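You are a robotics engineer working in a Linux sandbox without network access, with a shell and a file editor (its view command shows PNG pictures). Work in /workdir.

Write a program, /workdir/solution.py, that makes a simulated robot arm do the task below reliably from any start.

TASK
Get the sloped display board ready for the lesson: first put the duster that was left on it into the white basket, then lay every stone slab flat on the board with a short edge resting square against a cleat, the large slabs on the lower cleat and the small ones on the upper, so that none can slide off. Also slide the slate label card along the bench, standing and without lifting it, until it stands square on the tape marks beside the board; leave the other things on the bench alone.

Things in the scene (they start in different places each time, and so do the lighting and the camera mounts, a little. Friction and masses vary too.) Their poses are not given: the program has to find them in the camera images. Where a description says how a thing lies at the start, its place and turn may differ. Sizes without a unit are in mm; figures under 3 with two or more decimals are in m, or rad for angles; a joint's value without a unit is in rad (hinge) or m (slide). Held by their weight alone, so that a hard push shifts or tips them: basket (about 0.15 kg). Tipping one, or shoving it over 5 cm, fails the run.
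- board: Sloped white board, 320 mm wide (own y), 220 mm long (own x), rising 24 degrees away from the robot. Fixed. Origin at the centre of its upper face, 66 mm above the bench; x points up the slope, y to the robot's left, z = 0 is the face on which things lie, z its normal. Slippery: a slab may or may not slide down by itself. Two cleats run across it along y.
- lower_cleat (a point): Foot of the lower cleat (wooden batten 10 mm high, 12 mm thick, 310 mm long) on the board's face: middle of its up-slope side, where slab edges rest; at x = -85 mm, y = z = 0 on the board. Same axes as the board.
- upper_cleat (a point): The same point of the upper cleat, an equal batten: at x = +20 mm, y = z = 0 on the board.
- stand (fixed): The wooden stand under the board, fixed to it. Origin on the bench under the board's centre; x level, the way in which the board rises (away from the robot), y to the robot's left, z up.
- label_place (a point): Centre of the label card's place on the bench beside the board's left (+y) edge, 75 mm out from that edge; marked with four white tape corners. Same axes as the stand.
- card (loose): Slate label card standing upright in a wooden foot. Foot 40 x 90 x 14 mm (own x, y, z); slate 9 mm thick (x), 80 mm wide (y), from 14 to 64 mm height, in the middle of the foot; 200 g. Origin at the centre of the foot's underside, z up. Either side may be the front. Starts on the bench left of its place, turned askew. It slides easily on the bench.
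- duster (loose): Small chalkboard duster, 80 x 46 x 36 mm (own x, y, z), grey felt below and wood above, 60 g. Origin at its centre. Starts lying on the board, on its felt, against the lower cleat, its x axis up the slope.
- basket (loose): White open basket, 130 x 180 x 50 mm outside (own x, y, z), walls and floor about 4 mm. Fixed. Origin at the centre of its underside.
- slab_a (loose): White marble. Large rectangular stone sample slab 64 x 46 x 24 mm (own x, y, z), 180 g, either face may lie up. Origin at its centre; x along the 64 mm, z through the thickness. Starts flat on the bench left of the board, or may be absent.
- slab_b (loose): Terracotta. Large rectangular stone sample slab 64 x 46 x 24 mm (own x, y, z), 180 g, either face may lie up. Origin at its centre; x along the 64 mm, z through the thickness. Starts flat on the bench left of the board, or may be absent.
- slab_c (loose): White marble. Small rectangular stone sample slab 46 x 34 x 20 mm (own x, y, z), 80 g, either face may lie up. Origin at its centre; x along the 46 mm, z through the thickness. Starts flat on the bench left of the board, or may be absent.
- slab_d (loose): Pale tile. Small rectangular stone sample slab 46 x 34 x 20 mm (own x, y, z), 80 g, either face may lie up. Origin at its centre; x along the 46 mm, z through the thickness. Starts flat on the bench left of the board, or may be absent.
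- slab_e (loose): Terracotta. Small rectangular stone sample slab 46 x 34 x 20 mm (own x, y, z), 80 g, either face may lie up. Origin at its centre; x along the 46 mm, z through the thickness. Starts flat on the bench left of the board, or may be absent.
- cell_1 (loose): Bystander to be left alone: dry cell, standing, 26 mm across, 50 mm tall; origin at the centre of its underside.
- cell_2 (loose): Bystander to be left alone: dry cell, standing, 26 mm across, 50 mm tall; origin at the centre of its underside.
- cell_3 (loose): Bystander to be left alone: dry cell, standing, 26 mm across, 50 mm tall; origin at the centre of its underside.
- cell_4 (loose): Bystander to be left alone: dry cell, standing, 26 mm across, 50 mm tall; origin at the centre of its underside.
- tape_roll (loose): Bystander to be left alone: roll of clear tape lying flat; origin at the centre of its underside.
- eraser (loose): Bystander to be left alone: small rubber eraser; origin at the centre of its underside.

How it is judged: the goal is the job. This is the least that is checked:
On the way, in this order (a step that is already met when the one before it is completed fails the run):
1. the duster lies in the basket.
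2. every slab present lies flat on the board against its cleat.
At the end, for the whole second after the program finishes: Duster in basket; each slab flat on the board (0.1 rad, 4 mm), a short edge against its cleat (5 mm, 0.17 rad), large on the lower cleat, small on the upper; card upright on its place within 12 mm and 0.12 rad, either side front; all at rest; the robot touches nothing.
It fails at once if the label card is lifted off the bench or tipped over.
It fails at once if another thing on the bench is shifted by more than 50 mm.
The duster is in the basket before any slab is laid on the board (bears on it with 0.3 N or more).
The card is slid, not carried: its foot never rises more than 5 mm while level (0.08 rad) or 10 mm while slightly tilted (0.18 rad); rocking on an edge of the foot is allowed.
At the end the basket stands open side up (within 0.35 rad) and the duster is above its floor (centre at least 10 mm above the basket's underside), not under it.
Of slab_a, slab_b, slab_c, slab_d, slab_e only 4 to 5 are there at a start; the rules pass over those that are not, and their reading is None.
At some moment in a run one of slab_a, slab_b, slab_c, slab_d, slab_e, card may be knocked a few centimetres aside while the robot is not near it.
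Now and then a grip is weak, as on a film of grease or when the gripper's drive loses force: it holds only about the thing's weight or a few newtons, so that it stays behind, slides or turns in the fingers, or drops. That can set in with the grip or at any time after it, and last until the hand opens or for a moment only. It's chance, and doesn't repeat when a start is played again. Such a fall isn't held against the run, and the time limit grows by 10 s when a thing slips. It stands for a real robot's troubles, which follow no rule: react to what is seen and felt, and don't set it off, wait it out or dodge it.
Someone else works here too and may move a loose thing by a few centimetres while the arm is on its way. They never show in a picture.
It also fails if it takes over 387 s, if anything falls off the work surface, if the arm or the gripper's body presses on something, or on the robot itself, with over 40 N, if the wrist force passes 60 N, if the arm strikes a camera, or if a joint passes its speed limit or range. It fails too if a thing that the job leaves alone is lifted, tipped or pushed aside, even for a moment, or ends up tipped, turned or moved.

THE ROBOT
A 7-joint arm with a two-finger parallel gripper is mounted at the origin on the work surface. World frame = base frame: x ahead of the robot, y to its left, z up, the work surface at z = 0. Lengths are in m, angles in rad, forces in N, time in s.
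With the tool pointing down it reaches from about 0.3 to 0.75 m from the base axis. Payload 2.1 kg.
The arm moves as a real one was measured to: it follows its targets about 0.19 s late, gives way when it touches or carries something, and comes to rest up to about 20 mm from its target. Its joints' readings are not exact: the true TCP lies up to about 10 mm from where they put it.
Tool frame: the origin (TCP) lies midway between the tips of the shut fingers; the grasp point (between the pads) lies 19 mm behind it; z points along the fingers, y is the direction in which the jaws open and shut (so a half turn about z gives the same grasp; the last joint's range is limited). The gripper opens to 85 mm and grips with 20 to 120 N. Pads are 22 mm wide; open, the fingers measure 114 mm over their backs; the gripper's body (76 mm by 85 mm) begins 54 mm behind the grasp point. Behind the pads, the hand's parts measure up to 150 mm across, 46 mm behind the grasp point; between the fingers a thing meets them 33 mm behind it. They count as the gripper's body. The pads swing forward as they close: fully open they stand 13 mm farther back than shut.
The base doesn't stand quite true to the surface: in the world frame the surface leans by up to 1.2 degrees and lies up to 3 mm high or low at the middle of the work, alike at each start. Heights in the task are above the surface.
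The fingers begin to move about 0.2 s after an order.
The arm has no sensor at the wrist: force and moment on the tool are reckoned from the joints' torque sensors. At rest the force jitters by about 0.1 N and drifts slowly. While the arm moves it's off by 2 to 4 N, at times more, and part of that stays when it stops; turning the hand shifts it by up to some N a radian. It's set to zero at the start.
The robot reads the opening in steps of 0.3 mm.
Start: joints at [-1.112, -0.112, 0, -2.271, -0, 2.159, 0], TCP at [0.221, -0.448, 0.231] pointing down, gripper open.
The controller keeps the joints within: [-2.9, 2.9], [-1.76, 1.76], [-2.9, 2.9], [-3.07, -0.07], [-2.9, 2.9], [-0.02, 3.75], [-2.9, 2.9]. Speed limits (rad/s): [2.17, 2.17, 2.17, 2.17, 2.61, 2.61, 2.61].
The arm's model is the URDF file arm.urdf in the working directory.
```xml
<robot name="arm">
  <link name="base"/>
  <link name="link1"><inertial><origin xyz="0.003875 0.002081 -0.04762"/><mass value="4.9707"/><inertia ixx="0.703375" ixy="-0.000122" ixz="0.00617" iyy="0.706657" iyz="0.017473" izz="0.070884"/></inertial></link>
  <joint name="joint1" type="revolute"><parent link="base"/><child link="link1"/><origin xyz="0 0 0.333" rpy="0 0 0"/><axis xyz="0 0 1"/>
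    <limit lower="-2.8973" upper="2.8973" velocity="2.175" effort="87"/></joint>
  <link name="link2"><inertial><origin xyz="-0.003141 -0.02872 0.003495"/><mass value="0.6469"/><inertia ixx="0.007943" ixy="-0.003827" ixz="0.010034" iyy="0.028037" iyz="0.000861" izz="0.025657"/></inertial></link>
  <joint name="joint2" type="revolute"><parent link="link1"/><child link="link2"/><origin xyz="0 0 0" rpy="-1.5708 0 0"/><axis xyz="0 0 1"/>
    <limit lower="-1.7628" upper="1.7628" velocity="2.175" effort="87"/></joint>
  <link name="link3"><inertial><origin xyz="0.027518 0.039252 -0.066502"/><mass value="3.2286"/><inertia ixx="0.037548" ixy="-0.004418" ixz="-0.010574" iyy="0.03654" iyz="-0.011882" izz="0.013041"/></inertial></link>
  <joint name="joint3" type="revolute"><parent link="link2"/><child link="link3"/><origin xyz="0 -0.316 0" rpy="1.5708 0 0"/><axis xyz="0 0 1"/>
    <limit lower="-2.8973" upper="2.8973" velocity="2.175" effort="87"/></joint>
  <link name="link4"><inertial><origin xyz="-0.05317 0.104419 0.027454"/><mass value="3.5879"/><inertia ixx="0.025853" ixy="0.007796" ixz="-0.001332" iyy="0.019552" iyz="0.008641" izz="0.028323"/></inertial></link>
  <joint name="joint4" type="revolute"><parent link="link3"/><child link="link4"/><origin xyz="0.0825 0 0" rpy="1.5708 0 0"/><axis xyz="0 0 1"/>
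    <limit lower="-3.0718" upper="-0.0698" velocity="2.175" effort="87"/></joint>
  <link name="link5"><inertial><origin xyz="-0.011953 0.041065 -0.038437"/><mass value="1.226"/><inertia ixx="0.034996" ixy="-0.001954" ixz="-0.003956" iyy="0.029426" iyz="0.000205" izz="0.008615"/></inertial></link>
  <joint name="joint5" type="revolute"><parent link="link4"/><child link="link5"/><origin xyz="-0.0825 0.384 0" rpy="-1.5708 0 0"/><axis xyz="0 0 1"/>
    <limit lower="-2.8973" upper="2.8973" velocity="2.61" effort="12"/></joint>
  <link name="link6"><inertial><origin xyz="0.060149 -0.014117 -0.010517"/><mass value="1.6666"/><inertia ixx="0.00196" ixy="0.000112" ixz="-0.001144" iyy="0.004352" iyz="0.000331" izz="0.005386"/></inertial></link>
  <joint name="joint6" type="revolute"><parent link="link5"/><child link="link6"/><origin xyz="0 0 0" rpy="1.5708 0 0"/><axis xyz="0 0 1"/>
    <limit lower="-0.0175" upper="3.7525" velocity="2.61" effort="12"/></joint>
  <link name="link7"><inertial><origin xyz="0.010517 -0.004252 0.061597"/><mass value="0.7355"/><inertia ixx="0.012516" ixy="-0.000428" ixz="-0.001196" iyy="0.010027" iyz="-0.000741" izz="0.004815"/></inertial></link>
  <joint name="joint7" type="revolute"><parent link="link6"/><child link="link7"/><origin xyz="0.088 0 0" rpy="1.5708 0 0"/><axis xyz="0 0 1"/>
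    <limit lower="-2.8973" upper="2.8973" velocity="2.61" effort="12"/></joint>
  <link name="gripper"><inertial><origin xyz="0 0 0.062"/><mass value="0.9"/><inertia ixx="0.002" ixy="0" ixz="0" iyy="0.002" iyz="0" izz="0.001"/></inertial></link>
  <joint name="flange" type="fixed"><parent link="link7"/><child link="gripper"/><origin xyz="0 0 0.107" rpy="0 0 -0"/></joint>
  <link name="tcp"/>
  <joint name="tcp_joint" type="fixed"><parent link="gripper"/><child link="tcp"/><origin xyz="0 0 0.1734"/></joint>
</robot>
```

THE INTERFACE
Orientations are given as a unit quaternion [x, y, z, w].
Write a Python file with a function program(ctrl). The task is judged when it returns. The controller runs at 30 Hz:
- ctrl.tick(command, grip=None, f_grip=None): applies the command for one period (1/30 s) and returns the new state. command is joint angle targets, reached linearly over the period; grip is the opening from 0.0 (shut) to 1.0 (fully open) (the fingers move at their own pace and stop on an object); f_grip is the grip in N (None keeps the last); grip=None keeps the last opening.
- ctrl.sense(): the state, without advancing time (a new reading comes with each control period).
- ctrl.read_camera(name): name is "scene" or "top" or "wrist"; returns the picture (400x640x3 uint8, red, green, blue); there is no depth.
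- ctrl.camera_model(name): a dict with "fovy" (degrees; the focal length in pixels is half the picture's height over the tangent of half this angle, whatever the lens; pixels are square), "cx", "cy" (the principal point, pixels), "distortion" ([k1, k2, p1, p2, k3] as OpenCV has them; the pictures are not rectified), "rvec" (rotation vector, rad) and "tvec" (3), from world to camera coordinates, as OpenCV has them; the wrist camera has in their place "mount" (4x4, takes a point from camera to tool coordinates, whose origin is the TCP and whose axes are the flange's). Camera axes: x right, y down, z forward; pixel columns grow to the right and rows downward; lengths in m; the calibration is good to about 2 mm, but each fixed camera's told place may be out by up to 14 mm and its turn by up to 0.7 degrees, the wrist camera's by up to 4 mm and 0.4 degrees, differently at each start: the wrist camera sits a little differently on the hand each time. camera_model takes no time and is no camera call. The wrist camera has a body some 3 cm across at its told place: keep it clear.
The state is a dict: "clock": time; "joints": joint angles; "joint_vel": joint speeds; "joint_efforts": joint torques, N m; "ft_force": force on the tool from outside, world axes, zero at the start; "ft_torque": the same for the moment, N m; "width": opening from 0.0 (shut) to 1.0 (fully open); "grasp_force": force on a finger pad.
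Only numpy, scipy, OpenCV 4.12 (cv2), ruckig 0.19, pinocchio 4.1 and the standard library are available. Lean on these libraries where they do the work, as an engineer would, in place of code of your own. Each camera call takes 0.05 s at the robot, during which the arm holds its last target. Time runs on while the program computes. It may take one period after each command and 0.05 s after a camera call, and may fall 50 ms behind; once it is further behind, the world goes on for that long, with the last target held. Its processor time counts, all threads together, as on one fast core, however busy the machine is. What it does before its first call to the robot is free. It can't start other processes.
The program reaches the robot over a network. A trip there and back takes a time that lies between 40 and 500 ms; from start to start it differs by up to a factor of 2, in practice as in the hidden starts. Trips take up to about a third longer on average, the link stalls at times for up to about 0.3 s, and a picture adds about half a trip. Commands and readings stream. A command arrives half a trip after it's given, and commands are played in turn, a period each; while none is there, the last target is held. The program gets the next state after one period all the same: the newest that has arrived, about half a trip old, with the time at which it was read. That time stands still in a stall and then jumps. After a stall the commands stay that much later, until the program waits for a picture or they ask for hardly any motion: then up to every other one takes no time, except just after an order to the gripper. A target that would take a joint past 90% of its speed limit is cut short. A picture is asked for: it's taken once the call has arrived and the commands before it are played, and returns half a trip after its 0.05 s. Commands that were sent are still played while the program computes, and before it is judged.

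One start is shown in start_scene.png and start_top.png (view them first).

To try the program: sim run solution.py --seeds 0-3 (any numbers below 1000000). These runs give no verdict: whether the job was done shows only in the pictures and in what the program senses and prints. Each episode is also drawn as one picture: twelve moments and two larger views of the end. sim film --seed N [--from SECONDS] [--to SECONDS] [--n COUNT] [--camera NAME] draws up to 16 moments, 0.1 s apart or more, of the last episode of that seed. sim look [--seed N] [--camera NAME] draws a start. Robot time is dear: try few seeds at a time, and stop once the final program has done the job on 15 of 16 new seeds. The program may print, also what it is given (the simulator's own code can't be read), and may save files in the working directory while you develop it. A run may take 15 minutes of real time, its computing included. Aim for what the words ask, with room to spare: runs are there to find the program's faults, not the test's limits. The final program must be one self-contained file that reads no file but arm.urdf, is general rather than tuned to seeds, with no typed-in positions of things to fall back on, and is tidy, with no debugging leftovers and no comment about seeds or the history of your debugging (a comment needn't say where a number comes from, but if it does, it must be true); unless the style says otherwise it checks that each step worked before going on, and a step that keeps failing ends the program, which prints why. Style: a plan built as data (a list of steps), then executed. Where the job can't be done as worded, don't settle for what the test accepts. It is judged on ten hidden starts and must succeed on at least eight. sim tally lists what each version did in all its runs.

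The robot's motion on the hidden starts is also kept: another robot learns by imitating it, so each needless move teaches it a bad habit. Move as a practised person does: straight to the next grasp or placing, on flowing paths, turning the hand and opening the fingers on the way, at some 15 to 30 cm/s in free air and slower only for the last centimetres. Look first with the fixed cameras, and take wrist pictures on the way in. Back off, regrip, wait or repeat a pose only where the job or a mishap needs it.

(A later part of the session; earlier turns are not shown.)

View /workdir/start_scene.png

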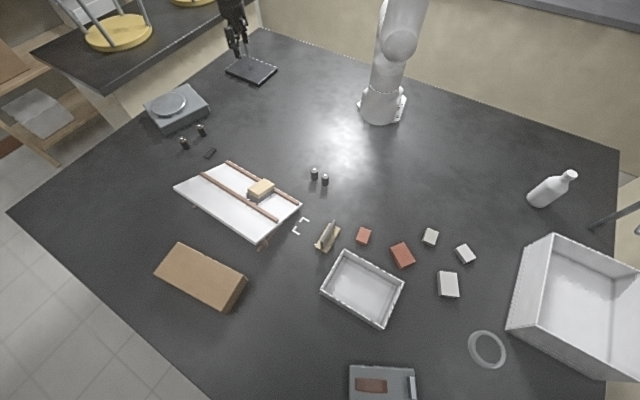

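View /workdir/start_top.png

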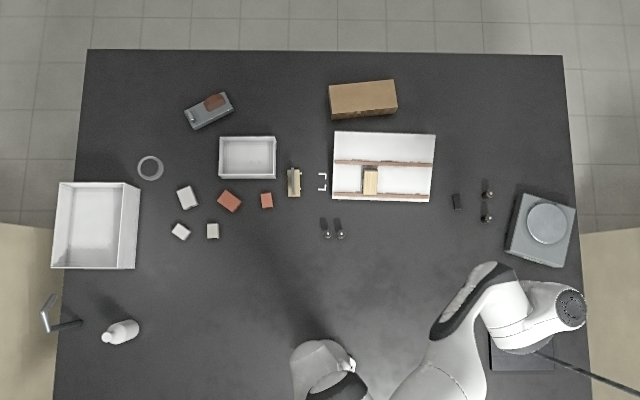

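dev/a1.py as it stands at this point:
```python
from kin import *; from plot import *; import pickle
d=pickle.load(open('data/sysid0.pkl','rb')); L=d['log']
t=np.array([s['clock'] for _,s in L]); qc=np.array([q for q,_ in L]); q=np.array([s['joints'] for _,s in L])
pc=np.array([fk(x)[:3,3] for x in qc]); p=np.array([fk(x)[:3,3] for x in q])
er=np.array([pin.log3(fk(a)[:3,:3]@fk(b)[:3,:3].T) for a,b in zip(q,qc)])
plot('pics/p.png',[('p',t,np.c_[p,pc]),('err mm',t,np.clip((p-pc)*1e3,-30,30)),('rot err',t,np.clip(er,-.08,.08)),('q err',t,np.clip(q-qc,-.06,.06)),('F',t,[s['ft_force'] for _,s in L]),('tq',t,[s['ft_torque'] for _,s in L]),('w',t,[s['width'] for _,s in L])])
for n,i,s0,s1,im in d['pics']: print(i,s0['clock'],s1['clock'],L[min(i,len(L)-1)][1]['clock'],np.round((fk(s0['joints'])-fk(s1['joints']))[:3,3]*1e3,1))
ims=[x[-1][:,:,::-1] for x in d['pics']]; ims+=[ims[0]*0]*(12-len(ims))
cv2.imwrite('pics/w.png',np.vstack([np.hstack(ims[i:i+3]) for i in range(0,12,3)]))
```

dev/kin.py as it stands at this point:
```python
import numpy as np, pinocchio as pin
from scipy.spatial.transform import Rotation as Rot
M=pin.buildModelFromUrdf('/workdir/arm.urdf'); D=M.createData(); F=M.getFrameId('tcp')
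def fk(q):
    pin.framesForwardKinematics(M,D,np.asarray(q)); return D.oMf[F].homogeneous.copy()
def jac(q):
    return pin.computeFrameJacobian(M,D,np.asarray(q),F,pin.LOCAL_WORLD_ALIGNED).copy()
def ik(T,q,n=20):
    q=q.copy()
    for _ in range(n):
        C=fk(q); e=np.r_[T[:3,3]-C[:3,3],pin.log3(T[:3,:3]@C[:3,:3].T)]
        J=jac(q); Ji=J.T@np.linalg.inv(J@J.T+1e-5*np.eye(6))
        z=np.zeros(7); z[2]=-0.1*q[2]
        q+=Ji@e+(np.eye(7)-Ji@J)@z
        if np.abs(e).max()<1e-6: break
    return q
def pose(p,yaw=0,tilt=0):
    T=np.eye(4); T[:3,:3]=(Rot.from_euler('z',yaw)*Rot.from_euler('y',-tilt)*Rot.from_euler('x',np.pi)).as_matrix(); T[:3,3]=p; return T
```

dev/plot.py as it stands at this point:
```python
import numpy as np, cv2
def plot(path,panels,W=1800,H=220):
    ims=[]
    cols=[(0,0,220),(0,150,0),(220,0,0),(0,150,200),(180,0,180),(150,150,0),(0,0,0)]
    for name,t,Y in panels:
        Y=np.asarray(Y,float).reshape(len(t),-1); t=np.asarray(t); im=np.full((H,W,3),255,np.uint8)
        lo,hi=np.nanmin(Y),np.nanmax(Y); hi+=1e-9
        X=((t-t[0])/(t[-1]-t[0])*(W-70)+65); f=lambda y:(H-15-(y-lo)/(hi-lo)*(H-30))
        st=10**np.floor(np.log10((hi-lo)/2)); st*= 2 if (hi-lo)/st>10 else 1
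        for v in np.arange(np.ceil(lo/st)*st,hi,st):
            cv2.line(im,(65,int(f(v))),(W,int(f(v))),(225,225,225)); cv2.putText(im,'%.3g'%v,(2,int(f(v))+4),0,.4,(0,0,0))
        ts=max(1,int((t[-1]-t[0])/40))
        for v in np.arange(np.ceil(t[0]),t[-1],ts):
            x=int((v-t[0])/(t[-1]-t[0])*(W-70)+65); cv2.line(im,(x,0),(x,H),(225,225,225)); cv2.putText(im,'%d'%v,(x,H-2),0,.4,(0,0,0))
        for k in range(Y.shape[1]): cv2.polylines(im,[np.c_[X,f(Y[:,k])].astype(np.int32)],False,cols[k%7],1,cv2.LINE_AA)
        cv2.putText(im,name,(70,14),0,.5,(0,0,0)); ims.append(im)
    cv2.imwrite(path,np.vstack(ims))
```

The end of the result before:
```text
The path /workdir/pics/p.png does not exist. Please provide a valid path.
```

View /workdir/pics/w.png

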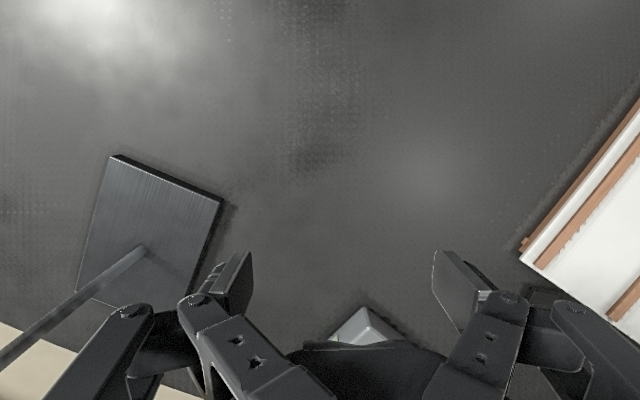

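```bash
cd /workdir; python3 dev/a1.py
```

View /workdir/pics/p.png

View /workdir/pics/w.png

```text
75 3.3333 3.9167 3.9583 [-15.1 -26.9   0.6]
105 4.9417 5.3833 5.4333 [-0.1 -0.1 -0. ]
165 7.4083 7.9 7.9333 [-0. -0. -0.]
270 11.3917 11.875 11.9083 [ 0. -0. -0.]
330 13.85 14.4417 14.475 [ 10.6 -27.6   9.4]
360 15.4333 15.9 15.9083 [-0.1  0.2  0. ]
420 17.925 18.375 18.375 [-0.  0. -0.]
510 21.4417 21.95 21.9833 [ 0. -0. -0.]
600 24.9583 25.4917 25.5167 [-0.  0.  0.]
1094 41.9417 42.4583 42.4917 [-0. -0. -0.]
1214 46.4583 46.9583 46.9917 [ 0. -0.  0.]
```

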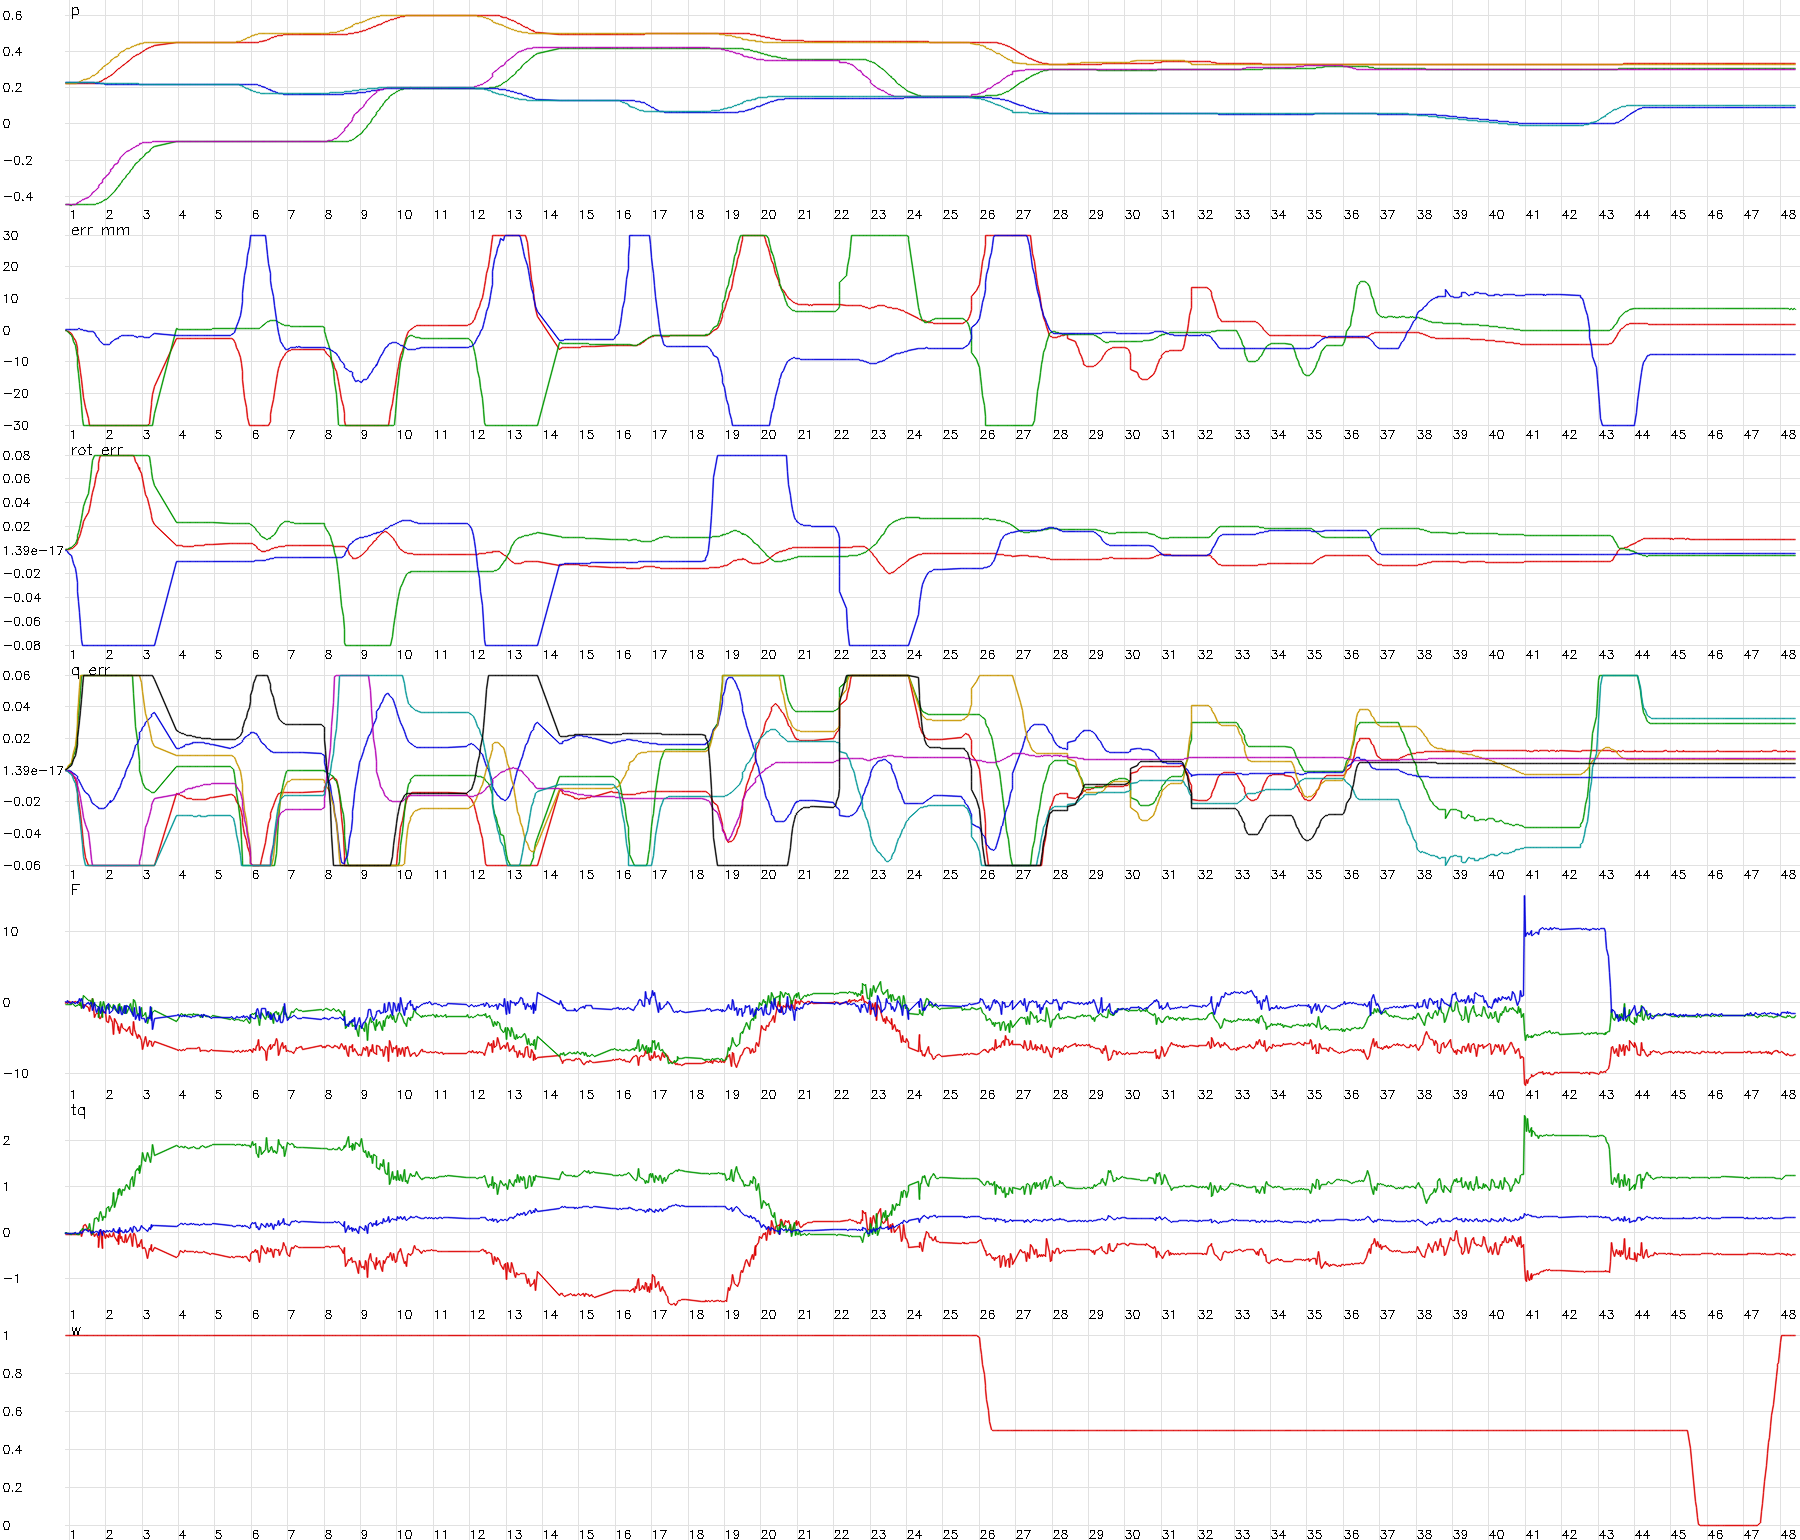

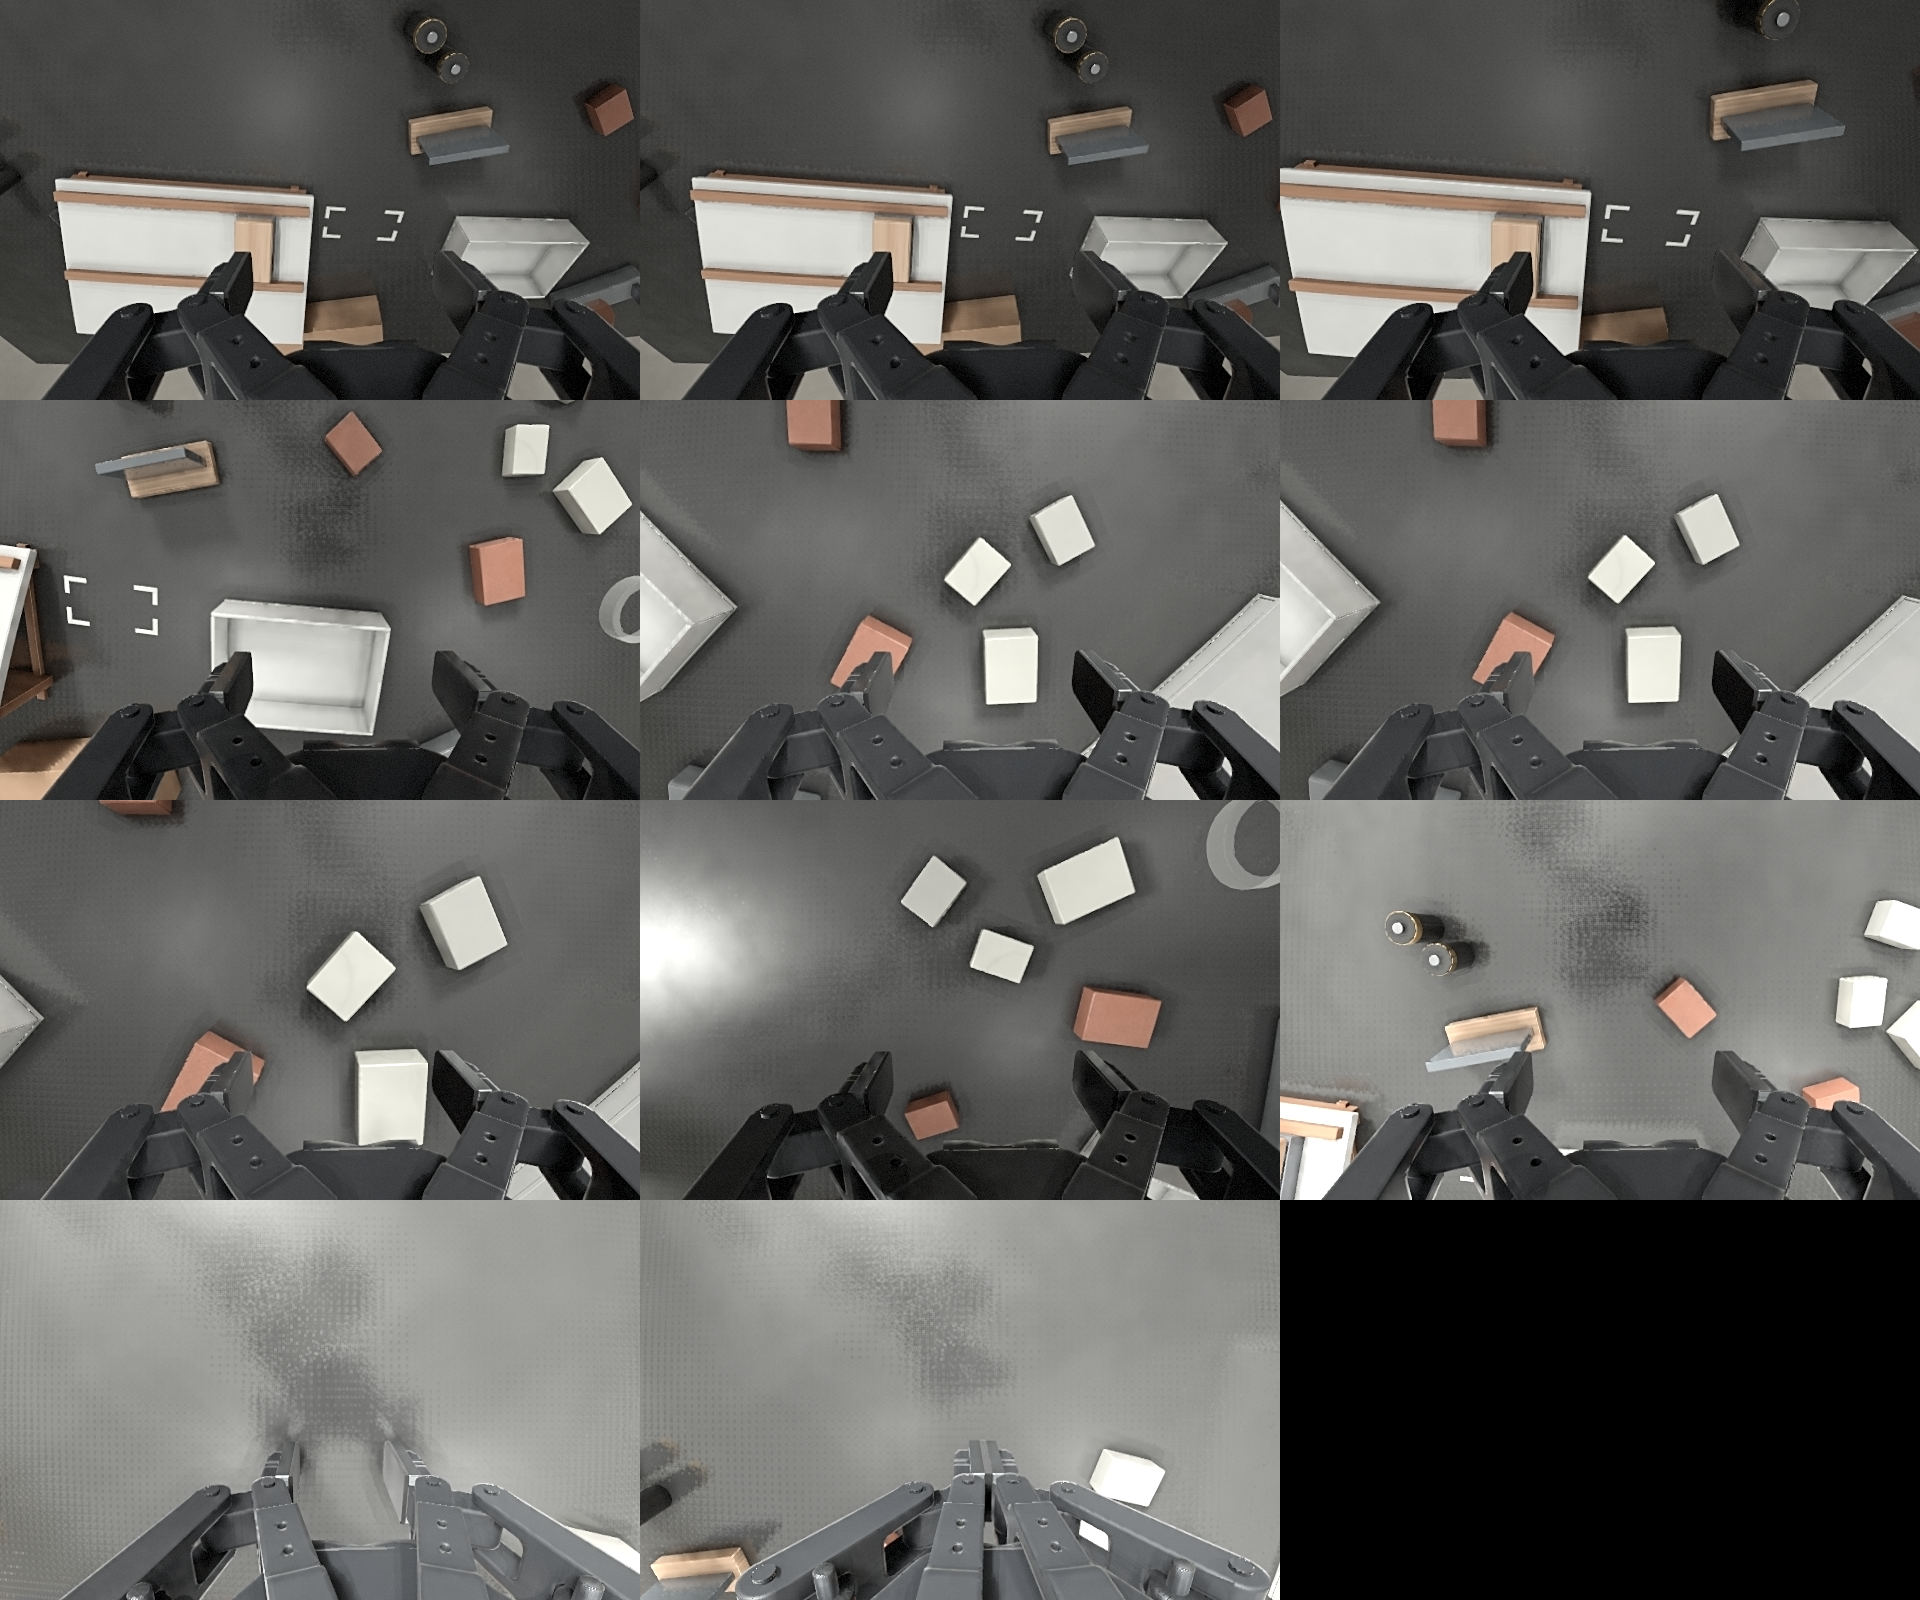

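```bash
cd /workdir; cat > dev/sysid2.py <<'E'
import sys; sys.path.insert(0,'/workdir/dev')
from kin import *
import pickle
def program(ctrl):
    s=ctrl.sense(); q=s['joints'].copy(); log=[]
    def tick(q,g=None):
        s=ctrl.tick(q,g); log.append((q.copy(),s)); return s
    def move(qg,dur,hold=0):
        nonlocal q
        q0=q.copy(); n=int(dur*30)
        for i in range(1,n+1):
            u=i/n; u=u**3*(10-15*u+6*u*u); q=q0+u*(qg-q0); tick(q)
        for i in range(int(hold*30)): tick(q)
    for p,y,t in (([.5,-.15,.25],0,.3),([.5,.35,.2],.6,0),([.62,.1,.2],-1,0)):
        qg=ik(pose(p,y,t),q); move(qg,2.2,.6)
        w=2*np.pi*np.array([.31,.43,.23,.37,.27,.19,.35]); n=210
        for i in range(n):
            e=min(1,i/20,(n-1-i)/20); tick(qg+e*np.array([.08,.05,.08,.07,.12,.12,.15])*np.sin(w*i/30))
        move(qg,.6)
    pickle.dump(dict(log=log),open('/workdir/data/sysid.pkl','wb'))
E
for s in 1 2; do sim run dev/sysid2.py --seeds $s; cp data/sysid.pkl data/sysid$s.pkl; done
cat > dev/a2.py <<'E'
from kin import *; from plot import *; import pickle,sys
from scipy.optimize import least_squares
from scipy.signal import savgol_filter
for S in (1,2):
  L=pickle.load(open(f'data/sysid{S}.pkl','rb'))['log']
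  t=np.array([s['clock'] for _,s in L]); qc=np.array([q for q,_ in L]); q=np.array([s['joints'] for _,s in L]); v=np.array([s['joint_vel'] for _,s in L]); ef=np.array([s['joint_efforts'] for _,s in L])
  i=np.arange(len(t))/30
  g=np.array([pin.computeGeneralizedGravity(M,D,x).copy() for x in q])
  Kq=np.diag([40,30,50,25,35,25,10.]); Kx=np.diag([400,400,400,15,15,15.])
  plot(f'pics/p{S}.png',[('clock-i',i,t-i),('v',i,np.clip(v,-.4,.4)),('ef-g',i,ef-g)]+[(f'q{j+1}',i,np.clip(np.c_[np.interp(t-np.median(t-i)-.5,i,qc[:,j])-q[:,j],v[:,j]*.2],-.06,.06)) for j in range(7)],H=170)
E
python3 dev/a2.py
```

View /workdir/pics/p1.png

```text
seed 1: ran (32.66 s)
  peaks (forces smoothed over 0.04 s; joint_speed as a share of its limit): {'wrist_N': 1.56, 'joint_speed': 0.34}
seed 1 drawn, picture: /workdir/pics/film_20_1.png
1 run
seed 2: ran (32.64 s)
  peaks (forces smoothed over 0.04 s; joint_speed as a share of its limit): {'wrist_N': 1.56, 'joint_speed': 0.34}
seed 2 drawn, picture: /workdir/pics/film_21_2.png
1 run
```

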